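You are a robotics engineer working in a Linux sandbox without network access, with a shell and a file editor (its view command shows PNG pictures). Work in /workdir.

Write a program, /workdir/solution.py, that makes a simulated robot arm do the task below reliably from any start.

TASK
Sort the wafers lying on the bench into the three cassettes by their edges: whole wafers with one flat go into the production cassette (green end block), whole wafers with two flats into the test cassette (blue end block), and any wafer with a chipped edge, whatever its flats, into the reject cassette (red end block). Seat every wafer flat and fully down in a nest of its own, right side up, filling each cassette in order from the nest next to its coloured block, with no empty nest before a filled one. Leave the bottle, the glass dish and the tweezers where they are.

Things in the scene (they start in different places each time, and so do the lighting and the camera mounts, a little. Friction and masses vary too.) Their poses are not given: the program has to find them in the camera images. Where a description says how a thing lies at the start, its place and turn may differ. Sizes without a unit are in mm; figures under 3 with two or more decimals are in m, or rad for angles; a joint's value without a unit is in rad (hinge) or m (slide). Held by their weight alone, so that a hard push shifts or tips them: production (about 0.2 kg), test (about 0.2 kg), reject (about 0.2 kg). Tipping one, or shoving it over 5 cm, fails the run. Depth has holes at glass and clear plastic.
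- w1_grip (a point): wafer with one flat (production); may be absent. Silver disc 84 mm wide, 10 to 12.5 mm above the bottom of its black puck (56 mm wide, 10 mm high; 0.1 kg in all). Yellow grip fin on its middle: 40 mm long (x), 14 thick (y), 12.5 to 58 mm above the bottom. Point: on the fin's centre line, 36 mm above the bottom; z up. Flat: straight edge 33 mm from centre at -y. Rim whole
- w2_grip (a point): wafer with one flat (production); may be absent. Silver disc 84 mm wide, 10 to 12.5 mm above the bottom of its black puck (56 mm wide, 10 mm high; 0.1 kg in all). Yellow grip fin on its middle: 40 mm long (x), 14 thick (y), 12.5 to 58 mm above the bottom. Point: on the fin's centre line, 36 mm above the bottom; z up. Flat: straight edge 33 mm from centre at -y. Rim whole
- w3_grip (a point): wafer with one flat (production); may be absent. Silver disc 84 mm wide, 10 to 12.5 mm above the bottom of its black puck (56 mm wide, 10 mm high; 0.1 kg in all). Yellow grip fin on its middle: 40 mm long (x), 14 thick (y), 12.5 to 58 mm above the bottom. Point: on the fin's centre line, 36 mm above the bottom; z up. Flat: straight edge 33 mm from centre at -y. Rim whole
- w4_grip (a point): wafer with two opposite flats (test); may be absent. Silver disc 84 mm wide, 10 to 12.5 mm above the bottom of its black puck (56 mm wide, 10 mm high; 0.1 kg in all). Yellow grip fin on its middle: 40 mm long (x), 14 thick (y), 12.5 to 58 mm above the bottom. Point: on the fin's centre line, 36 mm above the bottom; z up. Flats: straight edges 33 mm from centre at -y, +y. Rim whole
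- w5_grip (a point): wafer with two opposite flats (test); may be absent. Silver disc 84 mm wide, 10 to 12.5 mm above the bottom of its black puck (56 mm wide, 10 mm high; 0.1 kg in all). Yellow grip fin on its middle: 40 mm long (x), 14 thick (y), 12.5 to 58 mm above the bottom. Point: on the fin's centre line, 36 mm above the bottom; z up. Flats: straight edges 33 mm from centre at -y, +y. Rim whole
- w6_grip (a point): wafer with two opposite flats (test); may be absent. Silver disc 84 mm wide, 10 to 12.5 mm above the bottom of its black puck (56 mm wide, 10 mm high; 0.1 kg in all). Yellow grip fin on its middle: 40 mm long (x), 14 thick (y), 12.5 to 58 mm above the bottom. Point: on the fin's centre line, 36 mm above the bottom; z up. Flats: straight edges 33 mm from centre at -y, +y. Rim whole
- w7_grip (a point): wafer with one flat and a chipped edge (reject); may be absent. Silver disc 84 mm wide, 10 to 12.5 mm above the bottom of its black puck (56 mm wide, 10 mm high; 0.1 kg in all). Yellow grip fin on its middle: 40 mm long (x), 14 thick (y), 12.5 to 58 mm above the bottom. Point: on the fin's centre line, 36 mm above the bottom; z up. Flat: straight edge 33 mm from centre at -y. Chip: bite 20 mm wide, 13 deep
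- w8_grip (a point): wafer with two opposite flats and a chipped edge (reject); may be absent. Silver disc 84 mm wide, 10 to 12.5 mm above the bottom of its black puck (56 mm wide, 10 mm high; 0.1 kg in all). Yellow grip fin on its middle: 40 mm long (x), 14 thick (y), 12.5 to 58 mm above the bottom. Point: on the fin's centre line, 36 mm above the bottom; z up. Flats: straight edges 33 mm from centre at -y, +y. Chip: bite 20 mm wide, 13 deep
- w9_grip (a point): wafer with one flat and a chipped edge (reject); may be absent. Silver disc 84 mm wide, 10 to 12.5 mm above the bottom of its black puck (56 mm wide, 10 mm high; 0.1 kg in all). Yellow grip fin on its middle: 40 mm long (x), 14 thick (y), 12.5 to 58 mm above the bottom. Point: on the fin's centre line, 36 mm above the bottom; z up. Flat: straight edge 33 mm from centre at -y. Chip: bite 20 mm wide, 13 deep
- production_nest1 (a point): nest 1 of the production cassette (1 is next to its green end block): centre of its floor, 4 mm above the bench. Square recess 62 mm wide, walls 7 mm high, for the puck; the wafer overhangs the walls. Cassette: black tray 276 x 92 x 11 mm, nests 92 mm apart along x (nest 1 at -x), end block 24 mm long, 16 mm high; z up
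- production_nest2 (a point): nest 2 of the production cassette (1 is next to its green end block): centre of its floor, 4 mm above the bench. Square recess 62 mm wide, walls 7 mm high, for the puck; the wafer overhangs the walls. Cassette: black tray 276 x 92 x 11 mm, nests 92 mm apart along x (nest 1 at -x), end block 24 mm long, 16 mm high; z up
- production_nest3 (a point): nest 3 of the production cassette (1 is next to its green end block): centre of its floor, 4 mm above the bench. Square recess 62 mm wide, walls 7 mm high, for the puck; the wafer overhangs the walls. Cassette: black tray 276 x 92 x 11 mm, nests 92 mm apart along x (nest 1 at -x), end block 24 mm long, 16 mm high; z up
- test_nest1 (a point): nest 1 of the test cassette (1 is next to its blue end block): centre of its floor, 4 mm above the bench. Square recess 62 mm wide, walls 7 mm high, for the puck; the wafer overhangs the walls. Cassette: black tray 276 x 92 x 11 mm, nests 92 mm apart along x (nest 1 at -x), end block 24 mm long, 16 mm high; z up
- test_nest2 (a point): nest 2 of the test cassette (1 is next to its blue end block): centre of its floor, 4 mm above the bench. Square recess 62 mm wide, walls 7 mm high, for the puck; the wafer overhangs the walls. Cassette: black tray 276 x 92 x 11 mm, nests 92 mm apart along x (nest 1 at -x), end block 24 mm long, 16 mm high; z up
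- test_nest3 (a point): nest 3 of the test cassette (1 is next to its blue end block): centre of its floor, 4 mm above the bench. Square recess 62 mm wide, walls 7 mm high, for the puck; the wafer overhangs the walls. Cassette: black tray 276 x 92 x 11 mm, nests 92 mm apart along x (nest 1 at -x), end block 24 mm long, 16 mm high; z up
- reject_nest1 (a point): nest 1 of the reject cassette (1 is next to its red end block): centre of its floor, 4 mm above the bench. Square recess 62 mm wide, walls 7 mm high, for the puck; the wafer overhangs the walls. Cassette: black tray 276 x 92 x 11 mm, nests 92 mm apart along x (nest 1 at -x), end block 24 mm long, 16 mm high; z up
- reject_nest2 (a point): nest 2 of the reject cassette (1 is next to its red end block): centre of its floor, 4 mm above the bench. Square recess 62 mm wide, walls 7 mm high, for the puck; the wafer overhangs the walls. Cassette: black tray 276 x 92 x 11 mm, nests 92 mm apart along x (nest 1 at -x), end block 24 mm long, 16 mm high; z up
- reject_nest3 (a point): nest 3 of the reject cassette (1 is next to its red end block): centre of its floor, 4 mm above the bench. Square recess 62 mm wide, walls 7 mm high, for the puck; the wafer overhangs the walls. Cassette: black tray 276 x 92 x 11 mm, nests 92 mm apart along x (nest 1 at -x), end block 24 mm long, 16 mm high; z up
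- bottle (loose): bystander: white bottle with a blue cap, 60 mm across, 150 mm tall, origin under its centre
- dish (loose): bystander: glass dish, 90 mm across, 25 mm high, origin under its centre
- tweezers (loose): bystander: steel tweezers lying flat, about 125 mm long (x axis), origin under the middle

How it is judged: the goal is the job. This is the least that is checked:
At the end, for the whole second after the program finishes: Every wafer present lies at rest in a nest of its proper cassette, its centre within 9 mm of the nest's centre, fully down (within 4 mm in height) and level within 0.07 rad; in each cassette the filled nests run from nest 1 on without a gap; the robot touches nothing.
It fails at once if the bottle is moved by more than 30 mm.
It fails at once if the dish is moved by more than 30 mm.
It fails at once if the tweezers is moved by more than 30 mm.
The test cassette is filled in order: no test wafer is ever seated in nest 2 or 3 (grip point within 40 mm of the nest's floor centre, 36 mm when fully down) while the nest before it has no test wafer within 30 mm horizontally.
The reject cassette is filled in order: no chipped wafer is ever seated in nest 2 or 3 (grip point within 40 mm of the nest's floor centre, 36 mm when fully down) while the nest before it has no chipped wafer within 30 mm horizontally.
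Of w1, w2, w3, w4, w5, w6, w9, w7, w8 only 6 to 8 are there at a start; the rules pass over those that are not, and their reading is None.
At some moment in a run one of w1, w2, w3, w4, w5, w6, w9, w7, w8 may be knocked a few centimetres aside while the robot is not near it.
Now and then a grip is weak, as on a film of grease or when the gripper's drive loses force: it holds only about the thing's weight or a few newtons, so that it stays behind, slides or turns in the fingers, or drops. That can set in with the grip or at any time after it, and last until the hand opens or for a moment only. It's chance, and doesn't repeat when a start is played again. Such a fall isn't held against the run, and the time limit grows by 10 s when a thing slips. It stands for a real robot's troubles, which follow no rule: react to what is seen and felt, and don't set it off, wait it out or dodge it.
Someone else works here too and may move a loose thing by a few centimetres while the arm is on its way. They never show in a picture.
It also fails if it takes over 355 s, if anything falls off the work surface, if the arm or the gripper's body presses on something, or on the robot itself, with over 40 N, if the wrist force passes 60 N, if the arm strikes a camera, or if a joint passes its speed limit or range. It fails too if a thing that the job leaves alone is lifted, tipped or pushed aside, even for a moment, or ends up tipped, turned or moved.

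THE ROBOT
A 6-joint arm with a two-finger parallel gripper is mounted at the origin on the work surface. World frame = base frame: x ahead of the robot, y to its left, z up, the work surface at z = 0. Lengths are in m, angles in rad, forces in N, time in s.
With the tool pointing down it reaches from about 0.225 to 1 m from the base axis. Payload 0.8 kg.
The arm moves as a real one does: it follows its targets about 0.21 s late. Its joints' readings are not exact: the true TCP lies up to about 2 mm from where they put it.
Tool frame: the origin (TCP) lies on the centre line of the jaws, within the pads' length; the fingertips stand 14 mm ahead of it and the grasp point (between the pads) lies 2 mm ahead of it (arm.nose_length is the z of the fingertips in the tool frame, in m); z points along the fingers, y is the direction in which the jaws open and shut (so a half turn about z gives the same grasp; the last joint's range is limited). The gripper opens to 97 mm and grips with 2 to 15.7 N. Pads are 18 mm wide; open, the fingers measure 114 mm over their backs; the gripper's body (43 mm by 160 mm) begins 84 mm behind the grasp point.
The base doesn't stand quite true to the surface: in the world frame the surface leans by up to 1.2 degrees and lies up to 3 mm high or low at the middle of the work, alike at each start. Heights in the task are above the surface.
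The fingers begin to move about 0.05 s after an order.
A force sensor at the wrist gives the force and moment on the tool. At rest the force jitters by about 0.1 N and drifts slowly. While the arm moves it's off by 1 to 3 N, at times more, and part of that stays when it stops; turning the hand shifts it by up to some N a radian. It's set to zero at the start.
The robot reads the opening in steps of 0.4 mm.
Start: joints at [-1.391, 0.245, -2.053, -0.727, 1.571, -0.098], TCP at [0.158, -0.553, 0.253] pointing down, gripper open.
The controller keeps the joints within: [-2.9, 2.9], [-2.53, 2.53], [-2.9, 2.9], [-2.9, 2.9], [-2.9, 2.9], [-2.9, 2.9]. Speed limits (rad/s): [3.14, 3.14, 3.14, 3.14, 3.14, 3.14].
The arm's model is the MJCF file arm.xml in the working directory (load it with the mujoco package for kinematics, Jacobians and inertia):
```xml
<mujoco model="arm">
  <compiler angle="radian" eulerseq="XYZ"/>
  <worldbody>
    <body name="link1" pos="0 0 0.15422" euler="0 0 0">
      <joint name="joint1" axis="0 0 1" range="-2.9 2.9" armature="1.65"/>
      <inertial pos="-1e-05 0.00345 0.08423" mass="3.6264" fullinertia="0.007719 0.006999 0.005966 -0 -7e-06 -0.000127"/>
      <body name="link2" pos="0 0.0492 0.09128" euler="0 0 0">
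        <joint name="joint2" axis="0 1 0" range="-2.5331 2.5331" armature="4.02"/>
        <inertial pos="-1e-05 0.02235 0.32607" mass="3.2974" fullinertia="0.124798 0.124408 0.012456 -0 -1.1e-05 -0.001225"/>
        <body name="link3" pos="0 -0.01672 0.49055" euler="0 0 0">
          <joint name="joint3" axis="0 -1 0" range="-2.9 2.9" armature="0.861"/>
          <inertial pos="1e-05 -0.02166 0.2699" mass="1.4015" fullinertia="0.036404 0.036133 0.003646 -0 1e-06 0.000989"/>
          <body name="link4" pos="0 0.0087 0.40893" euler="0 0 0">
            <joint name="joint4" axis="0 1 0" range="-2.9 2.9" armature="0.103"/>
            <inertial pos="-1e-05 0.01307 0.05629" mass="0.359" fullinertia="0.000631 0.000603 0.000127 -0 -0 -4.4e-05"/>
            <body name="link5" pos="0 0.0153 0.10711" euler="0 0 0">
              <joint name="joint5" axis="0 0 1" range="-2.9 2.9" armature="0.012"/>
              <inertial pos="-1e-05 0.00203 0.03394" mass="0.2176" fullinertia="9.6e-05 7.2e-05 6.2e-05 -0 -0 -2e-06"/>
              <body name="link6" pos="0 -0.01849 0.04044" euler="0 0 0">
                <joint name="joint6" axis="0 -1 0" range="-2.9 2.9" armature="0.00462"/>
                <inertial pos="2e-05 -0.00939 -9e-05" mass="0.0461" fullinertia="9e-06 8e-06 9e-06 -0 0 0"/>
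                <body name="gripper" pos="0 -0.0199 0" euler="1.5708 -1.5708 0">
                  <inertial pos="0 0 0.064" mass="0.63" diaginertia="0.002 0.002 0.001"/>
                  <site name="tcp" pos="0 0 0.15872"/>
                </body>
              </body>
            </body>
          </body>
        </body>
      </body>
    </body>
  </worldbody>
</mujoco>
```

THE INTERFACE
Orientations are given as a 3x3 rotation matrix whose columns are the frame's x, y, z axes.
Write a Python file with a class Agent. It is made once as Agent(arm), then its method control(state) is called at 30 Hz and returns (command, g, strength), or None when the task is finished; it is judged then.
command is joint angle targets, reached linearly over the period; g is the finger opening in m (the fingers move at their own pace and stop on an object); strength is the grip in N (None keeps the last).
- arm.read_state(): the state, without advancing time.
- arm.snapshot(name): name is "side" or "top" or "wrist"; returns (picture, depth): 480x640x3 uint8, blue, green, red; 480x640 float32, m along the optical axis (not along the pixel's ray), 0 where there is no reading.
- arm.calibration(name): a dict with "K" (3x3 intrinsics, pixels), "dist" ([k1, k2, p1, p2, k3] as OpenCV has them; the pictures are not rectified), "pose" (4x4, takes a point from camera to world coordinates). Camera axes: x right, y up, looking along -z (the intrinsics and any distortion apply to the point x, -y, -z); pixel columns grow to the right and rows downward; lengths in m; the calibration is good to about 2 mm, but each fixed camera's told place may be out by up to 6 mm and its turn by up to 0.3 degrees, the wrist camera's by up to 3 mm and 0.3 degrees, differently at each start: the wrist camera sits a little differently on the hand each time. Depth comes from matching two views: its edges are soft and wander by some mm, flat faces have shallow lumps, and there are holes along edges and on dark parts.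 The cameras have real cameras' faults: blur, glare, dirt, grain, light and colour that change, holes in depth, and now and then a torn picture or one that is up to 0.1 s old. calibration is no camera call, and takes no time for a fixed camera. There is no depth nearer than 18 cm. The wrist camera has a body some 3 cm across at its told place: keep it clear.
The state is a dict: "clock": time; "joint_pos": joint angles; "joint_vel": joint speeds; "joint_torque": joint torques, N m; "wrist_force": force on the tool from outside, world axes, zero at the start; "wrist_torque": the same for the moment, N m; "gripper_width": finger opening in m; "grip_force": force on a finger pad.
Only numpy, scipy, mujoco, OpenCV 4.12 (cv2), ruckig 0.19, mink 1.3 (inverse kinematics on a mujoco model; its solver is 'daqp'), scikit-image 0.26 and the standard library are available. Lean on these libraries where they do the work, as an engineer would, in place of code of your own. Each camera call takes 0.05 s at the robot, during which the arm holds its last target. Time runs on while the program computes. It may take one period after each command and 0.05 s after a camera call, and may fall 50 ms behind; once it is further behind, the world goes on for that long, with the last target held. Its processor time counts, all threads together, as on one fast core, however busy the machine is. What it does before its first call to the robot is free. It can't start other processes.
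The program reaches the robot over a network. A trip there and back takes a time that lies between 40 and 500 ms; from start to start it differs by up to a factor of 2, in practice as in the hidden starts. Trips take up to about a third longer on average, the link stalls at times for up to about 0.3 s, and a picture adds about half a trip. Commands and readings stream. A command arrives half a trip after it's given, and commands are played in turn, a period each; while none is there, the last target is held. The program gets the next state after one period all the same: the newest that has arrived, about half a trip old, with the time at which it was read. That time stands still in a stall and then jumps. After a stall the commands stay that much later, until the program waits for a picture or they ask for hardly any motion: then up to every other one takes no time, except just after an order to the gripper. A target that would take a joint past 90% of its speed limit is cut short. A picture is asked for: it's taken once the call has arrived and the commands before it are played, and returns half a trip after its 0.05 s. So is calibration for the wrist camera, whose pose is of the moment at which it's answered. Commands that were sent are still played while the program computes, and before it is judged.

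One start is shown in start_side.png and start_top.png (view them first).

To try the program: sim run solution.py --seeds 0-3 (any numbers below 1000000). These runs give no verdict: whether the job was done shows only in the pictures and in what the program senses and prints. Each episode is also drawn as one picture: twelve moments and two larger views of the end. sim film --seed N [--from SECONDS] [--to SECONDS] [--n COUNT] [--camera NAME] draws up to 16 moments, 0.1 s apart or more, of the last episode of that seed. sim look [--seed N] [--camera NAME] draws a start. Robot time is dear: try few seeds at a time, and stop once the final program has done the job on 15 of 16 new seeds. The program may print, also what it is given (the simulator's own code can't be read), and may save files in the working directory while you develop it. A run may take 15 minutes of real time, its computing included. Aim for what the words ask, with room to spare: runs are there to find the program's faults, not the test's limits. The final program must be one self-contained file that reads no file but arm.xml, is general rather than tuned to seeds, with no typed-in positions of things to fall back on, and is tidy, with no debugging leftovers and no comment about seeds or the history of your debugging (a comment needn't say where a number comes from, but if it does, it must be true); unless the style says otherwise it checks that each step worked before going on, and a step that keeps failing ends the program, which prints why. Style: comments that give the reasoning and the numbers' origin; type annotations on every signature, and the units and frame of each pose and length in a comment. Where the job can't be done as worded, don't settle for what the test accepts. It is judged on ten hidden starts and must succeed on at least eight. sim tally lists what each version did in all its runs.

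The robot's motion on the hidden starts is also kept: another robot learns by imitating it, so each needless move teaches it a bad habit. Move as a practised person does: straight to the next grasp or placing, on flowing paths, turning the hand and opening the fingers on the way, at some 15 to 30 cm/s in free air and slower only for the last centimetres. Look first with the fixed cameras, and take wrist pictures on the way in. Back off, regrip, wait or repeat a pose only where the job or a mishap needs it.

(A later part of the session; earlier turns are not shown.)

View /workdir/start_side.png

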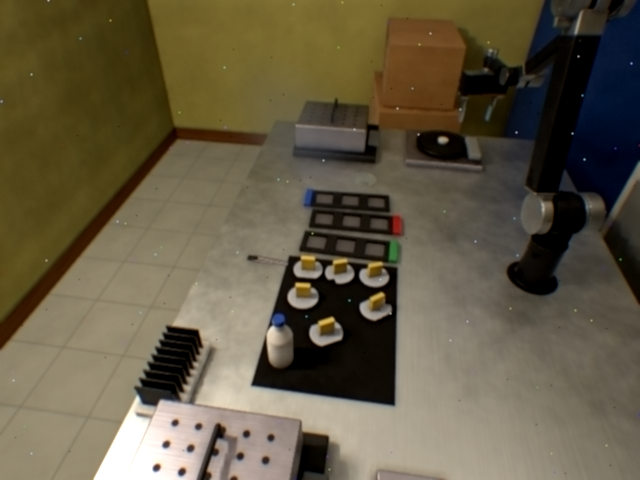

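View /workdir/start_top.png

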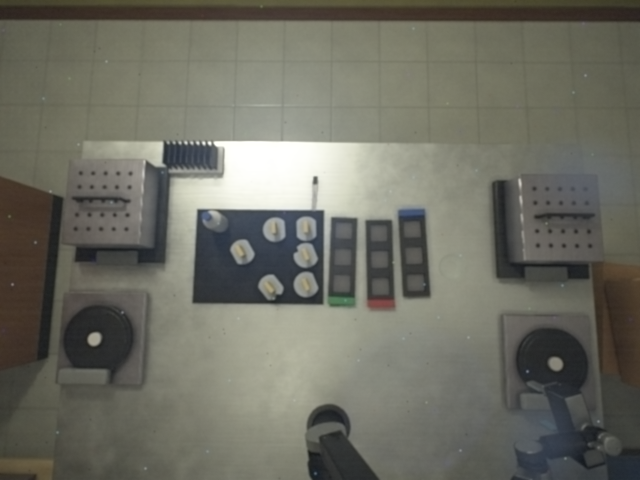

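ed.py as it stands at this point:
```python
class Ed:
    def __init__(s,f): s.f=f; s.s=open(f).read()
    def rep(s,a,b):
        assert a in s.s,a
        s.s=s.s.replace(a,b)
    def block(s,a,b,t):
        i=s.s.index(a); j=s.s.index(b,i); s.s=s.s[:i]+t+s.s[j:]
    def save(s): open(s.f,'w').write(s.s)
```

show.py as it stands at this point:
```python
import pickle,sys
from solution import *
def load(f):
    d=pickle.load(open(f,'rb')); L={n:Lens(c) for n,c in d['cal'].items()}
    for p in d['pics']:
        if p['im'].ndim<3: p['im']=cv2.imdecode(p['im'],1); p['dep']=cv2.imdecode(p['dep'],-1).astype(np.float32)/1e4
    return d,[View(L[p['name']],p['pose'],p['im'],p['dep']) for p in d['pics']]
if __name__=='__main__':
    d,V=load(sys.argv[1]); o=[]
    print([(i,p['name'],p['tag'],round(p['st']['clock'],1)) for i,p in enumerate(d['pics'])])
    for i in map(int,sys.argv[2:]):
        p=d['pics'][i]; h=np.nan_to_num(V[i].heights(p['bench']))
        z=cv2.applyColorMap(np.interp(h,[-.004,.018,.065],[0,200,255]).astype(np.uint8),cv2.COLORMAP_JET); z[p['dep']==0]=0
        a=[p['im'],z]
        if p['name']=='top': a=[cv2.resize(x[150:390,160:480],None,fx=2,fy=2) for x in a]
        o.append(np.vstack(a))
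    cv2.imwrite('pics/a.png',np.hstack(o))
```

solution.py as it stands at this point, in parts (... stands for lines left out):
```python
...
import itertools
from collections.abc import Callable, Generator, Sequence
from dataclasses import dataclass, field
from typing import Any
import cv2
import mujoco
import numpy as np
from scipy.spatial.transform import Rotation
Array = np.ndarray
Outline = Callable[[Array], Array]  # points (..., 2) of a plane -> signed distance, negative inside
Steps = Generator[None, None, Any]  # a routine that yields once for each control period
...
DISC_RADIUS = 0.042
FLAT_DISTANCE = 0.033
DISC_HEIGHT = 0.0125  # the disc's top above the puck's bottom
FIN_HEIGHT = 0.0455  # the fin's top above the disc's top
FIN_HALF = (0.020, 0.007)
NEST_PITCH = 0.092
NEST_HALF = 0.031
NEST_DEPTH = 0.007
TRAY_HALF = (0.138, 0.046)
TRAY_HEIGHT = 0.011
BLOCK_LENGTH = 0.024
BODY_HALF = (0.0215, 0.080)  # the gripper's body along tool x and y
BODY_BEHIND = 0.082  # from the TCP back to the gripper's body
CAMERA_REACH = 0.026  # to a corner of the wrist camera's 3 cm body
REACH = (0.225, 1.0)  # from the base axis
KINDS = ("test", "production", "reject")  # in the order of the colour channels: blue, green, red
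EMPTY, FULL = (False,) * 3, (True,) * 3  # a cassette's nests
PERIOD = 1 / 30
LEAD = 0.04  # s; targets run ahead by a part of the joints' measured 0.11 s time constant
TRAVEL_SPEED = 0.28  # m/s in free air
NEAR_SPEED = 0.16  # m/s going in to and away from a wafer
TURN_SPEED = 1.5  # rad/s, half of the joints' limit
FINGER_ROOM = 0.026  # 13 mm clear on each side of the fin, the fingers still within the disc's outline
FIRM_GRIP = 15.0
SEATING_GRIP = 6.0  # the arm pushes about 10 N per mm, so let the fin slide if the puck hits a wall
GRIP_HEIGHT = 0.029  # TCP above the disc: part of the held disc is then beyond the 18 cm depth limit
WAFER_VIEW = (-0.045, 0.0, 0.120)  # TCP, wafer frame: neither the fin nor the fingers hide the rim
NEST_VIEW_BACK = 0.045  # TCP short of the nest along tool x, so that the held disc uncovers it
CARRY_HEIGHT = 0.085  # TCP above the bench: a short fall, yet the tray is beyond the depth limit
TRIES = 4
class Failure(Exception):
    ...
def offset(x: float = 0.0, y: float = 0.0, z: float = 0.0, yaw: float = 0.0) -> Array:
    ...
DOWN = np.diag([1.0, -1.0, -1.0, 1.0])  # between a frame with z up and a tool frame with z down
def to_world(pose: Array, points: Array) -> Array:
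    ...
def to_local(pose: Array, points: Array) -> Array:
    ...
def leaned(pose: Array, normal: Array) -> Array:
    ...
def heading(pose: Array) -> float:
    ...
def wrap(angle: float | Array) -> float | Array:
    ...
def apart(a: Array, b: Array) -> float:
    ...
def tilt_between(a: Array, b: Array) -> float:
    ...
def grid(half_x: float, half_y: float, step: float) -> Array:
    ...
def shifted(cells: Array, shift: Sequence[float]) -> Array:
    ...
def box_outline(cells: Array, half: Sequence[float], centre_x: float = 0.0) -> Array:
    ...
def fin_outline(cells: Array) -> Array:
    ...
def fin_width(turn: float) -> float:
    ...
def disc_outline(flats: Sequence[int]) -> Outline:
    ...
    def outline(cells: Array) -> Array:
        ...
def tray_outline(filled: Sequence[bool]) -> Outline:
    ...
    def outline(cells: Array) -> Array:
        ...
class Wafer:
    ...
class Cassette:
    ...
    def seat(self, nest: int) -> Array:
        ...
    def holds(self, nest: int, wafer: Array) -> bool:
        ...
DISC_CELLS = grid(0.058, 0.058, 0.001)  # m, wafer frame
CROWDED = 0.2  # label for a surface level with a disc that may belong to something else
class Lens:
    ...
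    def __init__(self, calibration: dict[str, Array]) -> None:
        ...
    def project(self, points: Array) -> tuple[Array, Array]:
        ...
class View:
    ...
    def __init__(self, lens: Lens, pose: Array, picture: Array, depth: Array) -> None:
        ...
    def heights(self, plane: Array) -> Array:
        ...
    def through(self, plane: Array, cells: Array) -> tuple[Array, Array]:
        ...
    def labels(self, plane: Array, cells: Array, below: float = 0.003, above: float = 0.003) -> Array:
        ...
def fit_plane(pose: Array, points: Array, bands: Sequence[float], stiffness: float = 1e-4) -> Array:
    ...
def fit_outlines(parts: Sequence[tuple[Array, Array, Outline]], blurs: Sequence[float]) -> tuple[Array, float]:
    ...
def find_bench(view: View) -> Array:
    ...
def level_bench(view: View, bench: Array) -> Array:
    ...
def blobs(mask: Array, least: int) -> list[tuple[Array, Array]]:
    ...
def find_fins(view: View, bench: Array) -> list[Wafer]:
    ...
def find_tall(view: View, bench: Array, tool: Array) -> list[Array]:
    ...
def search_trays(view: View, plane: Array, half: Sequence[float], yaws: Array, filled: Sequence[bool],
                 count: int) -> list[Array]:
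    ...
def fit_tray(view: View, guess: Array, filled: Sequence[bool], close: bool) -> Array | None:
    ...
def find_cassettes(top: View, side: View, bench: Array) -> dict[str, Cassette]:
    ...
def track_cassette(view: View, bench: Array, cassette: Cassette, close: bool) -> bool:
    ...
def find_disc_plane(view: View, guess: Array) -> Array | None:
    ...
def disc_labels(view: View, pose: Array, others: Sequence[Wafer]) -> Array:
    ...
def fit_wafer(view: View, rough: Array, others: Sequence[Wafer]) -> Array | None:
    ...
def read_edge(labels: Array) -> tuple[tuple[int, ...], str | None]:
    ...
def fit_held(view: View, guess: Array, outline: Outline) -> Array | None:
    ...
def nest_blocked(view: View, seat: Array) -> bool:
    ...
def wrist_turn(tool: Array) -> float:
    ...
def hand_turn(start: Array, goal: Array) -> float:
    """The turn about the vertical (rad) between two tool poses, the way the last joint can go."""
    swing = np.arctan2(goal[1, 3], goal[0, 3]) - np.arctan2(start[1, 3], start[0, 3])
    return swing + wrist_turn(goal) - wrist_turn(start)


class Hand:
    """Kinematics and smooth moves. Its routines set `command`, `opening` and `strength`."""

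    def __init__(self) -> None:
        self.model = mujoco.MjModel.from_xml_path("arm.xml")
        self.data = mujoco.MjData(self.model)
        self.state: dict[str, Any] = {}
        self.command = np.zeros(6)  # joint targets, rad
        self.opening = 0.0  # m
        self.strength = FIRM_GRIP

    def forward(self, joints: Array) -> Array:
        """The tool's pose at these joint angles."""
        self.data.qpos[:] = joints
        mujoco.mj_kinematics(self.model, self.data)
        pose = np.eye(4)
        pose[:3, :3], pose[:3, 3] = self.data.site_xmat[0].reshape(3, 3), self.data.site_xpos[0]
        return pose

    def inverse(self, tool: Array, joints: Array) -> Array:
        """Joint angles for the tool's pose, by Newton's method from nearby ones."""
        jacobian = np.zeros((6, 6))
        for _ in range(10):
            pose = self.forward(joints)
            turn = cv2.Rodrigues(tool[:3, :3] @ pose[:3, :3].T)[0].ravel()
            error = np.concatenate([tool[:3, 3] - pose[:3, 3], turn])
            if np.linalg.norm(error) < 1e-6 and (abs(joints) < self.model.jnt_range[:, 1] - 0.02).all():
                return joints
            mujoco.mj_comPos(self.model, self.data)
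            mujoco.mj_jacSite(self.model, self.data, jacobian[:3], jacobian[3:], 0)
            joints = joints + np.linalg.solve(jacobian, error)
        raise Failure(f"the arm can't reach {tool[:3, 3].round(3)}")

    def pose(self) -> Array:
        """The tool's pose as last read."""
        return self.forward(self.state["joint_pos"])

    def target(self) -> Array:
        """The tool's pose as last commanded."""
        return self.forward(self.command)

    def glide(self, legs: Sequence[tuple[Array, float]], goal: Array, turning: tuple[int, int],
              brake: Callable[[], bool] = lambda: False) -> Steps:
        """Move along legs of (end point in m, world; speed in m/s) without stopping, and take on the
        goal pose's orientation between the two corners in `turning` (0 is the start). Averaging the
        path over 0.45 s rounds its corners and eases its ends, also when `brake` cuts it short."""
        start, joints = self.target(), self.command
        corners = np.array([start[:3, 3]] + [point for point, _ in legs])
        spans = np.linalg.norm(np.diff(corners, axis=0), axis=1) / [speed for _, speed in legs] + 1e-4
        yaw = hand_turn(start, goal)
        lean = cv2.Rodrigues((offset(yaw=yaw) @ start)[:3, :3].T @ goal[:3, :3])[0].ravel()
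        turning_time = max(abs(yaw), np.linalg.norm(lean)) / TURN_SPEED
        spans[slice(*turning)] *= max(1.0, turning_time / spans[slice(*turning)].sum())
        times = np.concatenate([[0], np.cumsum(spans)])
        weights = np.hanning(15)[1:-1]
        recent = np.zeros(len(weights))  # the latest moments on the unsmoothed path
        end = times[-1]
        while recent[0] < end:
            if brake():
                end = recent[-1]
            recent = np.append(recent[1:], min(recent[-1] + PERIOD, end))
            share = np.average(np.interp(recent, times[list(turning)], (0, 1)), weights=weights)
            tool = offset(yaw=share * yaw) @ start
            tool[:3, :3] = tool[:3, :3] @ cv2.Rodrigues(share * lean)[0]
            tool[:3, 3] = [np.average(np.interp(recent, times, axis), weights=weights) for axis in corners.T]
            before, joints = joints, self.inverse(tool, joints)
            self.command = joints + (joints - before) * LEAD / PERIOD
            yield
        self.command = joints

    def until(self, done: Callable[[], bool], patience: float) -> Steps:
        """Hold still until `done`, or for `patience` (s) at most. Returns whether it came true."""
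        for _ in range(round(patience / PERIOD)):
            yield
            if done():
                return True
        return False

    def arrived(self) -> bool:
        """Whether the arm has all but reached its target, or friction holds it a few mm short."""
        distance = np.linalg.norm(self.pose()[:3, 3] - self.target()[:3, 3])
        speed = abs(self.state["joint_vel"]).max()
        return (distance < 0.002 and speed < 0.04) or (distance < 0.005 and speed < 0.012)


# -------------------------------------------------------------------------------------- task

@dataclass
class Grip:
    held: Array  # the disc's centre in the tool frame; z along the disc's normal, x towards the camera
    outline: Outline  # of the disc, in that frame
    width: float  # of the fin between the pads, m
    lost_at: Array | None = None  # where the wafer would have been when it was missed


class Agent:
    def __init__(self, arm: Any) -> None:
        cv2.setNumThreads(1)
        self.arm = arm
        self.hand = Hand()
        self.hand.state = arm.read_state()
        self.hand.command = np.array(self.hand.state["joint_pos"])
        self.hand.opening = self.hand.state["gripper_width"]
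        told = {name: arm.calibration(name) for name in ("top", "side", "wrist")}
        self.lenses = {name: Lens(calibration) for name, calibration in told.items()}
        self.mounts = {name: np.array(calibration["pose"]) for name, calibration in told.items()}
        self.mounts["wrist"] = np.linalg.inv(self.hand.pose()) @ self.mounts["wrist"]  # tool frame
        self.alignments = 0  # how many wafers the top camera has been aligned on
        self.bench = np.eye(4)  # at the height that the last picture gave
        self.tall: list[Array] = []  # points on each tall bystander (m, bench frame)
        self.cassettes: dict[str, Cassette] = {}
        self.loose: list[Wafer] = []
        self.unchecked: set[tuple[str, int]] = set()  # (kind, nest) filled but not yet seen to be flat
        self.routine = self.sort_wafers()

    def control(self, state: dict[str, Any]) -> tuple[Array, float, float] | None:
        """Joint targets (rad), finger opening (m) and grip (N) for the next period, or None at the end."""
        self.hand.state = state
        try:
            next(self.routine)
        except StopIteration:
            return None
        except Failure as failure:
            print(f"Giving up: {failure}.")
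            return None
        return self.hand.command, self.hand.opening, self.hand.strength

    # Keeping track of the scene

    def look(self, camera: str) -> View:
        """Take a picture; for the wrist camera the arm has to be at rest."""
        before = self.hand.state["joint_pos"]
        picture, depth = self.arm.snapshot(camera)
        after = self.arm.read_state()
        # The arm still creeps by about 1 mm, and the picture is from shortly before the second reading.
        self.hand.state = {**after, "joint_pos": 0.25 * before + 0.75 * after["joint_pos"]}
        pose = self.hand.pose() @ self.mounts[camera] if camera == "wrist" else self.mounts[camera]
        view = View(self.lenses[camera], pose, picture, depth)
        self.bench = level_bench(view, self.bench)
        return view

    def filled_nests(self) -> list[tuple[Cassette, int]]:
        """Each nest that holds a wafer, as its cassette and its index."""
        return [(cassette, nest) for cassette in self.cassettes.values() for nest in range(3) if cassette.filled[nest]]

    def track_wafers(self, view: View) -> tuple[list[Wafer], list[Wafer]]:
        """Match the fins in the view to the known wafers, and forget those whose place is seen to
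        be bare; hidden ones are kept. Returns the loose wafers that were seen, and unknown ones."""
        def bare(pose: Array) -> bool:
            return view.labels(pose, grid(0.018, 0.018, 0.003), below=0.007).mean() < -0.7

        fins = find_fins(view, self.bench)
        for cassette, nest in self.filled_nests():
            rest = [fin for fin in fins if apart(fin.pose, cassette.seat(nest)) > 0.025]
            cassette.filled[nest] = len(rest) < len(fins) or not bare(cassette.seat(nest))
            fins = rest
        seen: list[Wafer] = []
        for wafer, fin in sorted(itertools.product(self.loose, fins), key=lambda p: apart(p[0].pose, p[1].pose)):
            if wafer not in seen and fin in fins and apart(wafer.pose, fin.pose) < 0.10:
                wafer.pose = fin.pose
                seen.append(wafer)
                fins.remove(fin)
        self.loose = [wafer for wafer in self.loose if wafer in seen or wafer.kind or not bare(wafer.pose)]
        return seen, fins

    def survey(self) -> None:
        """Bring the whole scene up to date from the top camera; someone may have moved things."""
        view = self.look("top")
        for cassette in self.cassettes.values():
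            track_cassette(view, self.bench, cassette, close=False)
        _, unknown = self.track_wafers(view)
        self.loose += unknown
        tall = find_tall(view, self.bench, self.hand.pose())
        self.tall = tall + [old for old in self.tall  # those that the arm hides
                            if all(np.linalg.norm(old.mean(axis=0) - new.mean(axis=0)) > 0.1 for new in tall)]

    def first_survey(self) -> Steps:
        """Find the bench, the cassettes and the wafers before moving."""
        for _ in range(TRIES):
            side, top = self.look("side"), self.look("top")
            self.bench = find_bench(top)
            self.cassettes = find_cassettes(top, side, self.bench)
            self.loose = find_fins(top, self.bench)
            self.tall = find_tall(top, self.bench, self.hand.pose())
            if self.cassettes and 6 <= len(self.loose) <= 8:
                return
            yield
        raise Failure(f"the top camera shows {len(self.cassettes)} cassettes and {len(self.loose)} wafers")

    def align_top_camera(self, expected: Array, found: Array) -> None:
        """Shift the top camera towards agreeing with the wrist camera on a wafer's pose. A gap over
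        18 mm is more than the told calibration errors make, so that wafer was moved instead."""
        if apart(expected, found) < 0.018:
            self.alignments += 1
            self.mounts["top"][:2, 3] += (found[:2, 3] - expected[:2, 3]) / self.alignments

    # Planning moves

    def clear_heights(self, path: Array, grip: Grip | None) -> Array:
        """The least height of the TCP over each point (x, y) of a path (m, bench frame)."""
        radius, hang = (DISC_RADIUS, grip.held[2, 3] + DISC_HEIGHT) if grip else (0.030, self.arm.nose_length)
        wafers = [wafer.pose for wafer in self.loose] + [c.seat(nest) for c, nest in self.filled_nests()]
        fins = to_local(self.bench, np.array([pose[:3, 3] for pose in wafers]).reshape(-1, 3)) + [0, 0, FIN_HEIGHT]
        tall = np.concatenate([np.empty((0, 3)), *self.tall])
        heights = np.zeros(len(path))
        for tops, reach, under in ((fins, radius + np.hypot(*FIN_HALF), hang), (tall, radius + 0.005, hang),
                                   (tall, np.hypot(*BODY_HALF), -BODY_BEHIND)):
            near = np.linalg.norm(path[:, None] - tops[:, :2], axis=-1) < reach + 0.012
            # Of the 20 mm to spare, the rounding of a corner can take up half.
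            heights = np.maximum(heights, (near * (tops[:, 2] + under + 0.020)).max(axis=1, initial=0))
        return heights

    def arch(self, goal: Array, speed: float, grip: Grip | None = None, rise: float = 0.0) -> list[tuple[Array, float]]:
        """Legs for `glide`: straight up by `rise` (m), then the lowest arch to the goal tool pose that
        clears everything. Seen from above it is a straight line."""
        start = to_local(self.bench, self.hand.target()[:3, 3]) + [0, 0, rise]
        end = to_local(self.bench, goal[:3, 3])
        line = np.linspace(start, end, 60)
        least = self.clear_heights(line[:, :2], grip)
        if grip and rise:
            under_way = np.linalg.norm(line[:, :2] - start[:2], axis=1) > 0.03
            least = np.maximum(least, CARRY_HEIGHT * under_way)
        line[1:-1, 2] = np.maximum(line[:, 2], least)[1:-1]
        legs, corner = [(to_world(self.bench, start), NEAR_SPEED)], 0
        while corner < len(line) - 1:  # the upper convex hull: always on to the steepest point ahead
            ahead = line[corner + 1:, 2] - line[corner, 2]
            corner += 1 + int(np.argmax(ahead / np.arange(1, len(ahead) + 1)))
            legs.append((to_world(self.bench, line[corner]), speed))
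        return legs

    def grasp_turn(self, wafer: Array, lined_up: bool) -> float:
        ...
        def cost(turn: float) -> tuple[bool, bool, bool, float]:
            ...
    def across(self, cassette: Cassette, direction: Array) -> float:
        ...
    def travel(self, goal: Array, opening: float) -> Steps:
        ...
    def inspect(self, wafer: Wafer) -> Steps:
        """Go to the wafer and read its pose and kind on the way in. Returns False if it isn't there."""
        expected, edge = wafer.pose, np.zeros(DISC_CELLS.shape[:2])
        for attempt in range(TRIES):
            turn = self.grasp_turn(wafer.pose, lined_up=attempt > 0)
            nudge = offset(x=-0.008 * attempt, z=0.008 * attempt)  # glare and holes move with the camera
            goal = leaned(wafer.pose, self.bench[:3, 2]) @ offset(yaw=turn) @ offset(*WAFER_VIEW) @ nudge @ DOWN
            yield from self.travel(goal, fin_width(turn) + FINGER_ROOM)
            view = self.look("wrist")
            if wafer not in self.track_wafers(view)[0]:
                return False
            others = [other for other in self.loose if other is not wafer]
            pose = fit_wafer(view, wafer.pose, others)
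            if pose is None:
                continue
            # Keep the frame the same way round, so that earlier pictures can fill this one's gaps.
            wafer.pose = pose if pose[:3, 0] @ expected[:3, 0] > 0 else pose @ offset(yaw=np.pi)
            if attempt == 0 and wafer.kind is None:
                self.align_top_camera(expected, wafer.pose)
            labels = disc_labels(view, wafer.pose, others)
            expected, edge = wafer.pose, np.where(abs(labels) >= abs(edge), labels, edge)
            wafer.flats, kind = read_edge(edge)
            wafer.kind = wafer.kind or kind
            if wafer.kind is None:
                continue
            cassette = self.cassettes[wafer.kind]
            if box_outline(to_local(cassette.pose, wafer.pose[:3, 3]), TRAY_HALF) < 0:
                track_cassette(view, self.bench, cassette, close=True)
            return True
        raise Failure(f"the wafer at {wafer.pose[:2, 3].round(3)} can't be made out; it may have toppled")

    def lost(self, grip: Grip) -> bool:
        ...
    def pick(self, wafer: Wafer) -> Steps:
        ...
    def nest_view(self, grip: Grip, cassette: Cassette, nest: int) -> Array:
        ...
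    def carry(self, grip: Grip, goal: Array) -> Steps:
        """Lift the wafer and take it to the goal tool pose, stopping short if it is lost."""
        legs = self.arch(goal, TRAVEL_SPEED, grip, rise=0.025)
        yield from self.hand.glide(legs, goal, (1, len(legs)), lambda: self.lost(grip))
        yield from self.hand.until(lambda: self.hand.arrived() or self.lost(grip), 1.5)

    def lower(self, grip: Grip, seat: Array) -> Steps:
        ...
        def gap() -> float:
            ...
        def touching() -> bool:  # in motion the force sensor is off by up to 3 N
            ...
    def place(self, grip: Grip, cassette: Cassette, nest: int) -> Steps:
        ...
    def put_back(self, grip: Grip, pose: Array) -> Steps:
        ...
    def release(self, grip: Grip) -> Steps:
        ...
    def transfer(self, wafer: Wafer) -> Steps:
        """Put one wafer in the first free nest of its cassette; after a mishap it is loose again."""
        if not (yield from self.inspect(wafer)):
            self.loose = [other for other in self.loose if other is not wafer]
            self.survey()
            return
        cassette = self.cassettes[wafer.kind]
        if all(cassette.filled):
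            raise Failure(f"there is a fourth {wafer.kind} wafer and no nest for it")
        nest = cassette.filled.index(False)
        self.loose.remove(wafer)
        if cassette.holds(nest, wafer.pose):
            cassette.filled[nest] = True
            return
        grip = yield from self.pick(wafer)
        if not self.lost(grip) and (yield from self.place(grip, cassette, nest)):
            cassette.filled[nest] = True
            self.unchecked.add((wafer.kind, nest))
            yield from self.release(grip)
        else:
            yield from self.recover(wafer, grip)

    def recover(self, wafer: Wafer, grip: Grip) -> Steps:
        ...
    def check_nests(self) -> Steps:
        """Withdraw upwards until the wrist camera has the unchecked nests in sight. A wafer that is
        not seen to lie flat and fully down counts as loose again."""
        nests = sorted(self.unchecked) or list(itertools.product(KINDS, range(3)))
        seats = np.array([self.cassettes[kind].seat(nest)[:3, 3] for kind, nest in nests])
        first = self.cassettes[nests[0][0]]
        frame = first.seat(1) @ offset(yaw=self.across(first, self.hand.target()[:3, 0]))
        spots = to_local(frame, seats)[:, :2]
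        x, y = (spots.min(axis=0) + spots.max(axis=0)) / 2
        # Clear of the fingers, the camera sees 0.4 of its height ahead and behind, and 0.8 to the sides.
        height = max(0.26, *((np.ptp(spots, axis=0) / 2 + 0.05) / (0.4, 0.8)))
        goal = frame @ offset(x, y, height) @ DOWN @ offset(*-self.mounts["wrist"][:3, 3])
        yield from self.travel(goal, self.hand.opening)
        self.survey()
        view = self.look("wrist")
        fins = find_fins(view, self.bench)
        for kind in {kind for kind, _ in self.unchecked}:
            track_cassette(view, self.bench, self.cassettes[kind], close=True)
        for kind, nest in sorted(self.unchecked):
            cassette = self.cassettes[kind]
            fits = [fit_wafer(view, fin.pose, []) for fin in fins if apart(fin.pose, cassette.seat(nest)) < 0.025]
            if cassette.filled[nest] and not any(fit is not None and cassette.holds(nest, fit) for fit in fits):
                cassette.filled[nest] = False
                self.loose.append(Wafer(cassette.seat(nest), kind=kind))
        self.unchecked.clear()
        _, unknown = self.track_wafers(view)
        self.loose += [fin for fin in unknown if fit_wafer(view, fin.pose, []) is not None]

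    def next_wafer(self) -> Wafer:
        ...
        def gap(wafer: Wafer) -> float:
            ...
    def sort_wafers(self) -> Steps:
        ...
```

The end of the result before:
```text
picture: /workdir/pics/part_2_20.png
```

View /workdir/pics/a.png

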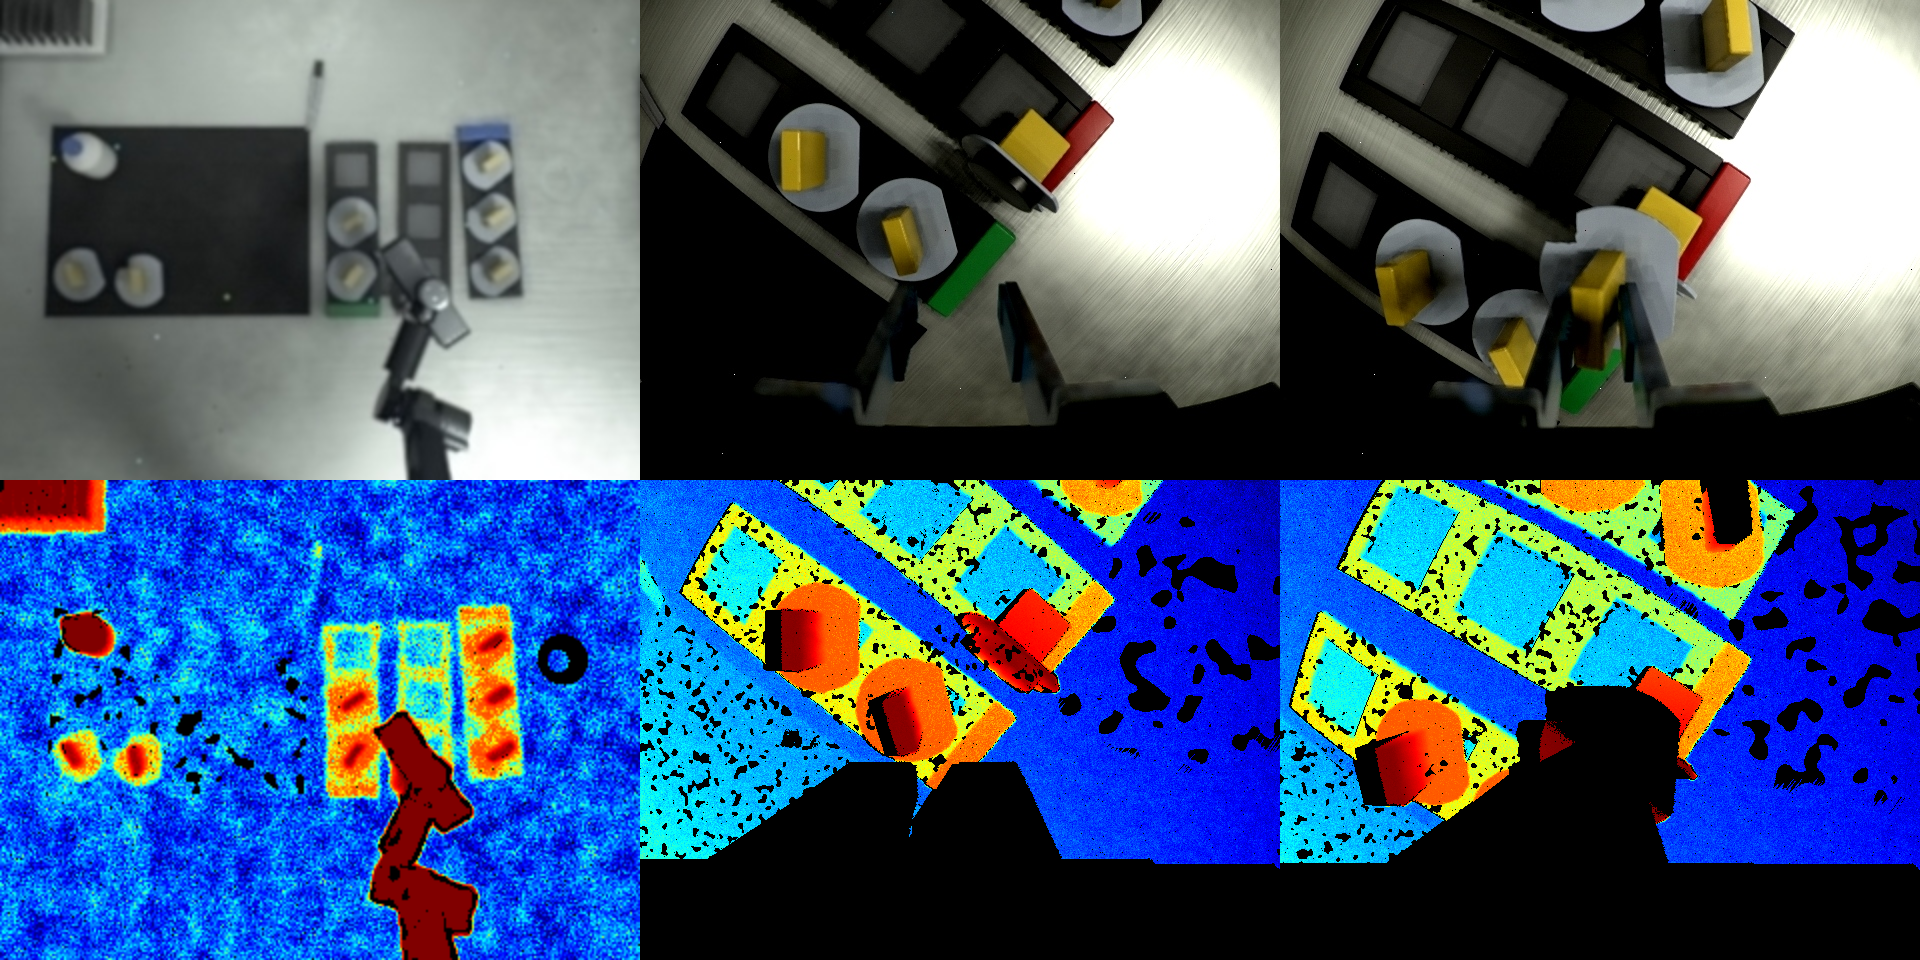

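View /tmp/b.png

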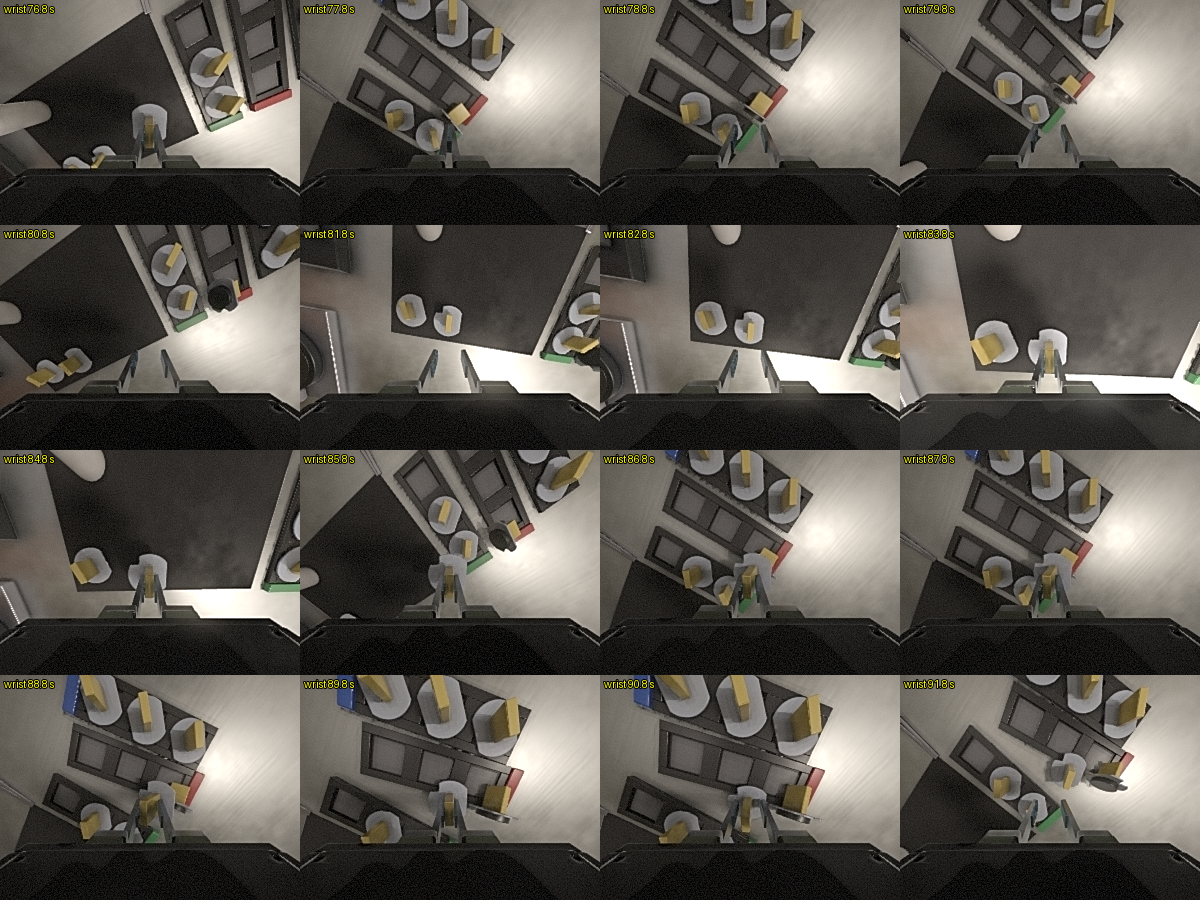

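```bash
cd /workdir; python - <<'E'
from ed import Ed
e=Ed('solution.py')
e.rep('''        if not (yield from self.inspect(wafer)):
            self.loose = [other for other in self.loose if other is not wafer]
            self.survey()
            return
''','''        known = self.head_count()
        if not (yield from self.inspect(wafer)):
            self.loose = [other for other in self.loose if other is not wafer]
            self.survey()
            if wafer.kind and self.head_count() < known:  # it was dropped, and may lie in the others' way
                yield from self.check_nests()
                if self.head_count() < known:
                    raise Failure(f"a {wafer.kind} wafer can't be found any more; it may have toppled")
            return
''')
e.rep("    def track_wafers(",'''    def head_count(self) -> int:
        """How many wafers are accounted for."""
        return len(self.loose) + len(self.filled_nests())

    def track_wafers(''')
e.rep('''        least = self.clear_heights(line[:, :2], grip)
        if grip and rise:
            under_way = np.linalg.norm(line[:, :2] - start[:2], axis=1) > 0.03
            least = np.maximum(least, CARRY_HEIGHT * under_way)
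        line[1:-1, 2] = np.maximum(line[:, 2], least)[1:-1]
''','''        line[1:-1, 2] = np.maximum(line[:, 2], self.clear_heights(line[:, :2], grip))[1:-1]
''')
e.rep('''        legs = self.arch(goal, TRAVEL_SPEED, grip, rise=0.025)
''','''        # Straight up first: the pads cover 30 mm of the fin, and would drag a wafer that stays behind.
        rise = max(0.0, CARRY_HEIGHT - to_local(self.bench, self.hand.target()[:3, 3])[2])
        legs = self.arch(goal, TRAVEL_SPEED, grip, rise)
''')
e.rep('''        radius, hang = (DISC_RADIUS, grip.held[2, 3] + DISC_HEIGHT) if grip else (0.030, self.arm.nose_length)
''','''        radius, hang = self.hand.opening / 2 + 0.010, self.arm.nose_length  # of the fingers, about the TCP
        if grip:  # allow for the wafer sliding half way out of the fingers
            radius, hang = DISC_RADIUS, max(grip.held[2, 3], GRIP_HEIGHT + 0.015) + DISC_HEIGHT
''')
e.block("    def align_top_camera(","    # Planning moves",'''    def align_top_camera(self, expected: Array, found: Array) -> None:
        """Shift the top camera to agree with the wrist camera on wafers' poses. A gap over 20 mm
        is more than the calibration errors make, so that wafer was moved instead."""
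        error = found[:3, 3] - expected[:3, 3] + self.mounts["top"][:3, 3] - self.top_told
        if np.linalg.norm(error) < 0.020:
            self.top_errors.append(error)
            self.mounts["top"][:3, 3] = self.top_told + np.median(self.top_errors, axis=0)

''')
e.rep("        self.alignments = 0  # how many wafers the top camera has been aligned on\n",'''        self.top_told = self.mounts["top"][:3, 3].copy()  # the top camera's told place (m, world)
        self.top_errors: list[Array] = []  # that place's error (m, world) as each wafer showed it
''')
e.rep('''        raise Failure(f"the top camera shows''','''        if not (self.cassettes and self.loose):  # a wrong count alone is put right by later pictures
            raise Failure(f"the top camera shows''')
e.rep('''            if wafer not in self.track_wafers(view)[0]:
                return False
''','''            if wafer not in self.track_wafers(view, close=True):
                return False
''')
e.rep('''view: View) -> tuple[list[Wafer], list[Wafer]]:
        """Match the fins in the view to the known wafers, and forget those whose place is seen to
        be bare; hidden ones are kept. Returns the loose wafers that were seen, and unknown ones."""''','''view: View, close: bool) -> list[Wafer]:
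        """Match the fins in the view to the known wafers, add new ones, and forget those whose place
        is seen to be bare; hidden ones are kept. Returns the known loose wafers that were seen."""''')
e.rep('''        return seen, fins
''','''        # Close up, a corner of the equipment at the picture's edge can pass for a fin.
        self.loose += [fin for fin in fins if not close or fit_wafer(view, fin.pose, []) is not None]
        return seen
''')
e.rep('''        _, unknown = self.track_wafers(view)
        self.loose += unknown
''','''        self.track_wafers(view, close=False)
''')
e.rep('''        _, unknown = self.track_wafers(view)
        self.loose += [fin for fin in unknown if fit_wafer(view, fin.pose, []) is not None]
''','''        self.track_wafers(view, close=True)
''')
e.save()
E
cat > an11.py <<'E'
from show import *
np.set_printoptions(precision=0,suppress=True,linewidth=200)
# would any wrist view adopt a thing that is no wafer, or misplace a seated fin by over 25 mm?
for f in sys.argv[1:]:
    d,V=load(f); tops=[]; off=[]
    for v,p in zip(V,d['pics']):
        if p['name']=='top': tops+=find_fins(v,find_bench(v))
    for i,(v,p) in enumerate(zip(V,d['pics'])):
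        if p['name']=='side' or p['tag']=='start' or (p['name']=='wrist' and p['tag']=='place'): continue
        seats=[Cassette(c[0]).seat(n) for c in p['cas'].values() for n in range(3) if c[1][n]]
        for w in find_fins(v,p['bench']):
            s=min([apart(w.pose,x) for x in seats],default=1)
            if s<.05: off.append((round(s*1e3),p['name'][0]))
            elif min(apart(w.pose,t.pose) for t in tops)>.025: print(f,i,w.pose[:3,3]*1e3,fit_wafer(v,w.pose,[]) is not None)
    print(f,sorted(off)[-6:])
E
python an11.py data/r_1*.pkl data/r_21588.pkl
```

```text
data/r_14251.pkl 17 [628. 595.   7.] False
data/r_14251.pkl 22 [377. 710.   9.] False
data/r_14251.pkl [(9, 't'), (9, 'w'), (9, 'w'), (12, 'w'), (14, 'w'), (17, 'w')]
data/r_14252.pkl 8 [687. 376.  10.] False
data/r_14252.pkl 14 [682. 378.   9.] False
data/r_14252.pkl 17 [681. 595.   8.] False
data/r_14252.pkl [(6, 'w'), (7, 't'), (7, 'w'), (9, 't'), (9, 'w'), (19, 'w')]
data/r_14254.pkl 14 [887. 398.   7.] False
data/r_14254.pkl [(6, 't'), (8, 'w'), (9, 't'), (9, 'w'), (20, 'w'), (24, 'w')]
data/r_14256.pkl [(5, 't'), (5, 't'), (5, 't'), (6, 't'), (17, 't'), (18, 'w')]
data/r_15914.pkl [(5, 't'), (5, 'w'), (5, 'w'), (5, 'w'), (5, 'w'), (6, 'w')]
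data/r_21588.pkl 20 [374. 697.  14.] False
data/r_21588.pkl 22 [358. 680.  14.] False
data/r_21588.pkl [(6, 't'), (6, 'w'), (8, 't'), (9, 't'), (9, 't'), (17, 'w')]
```

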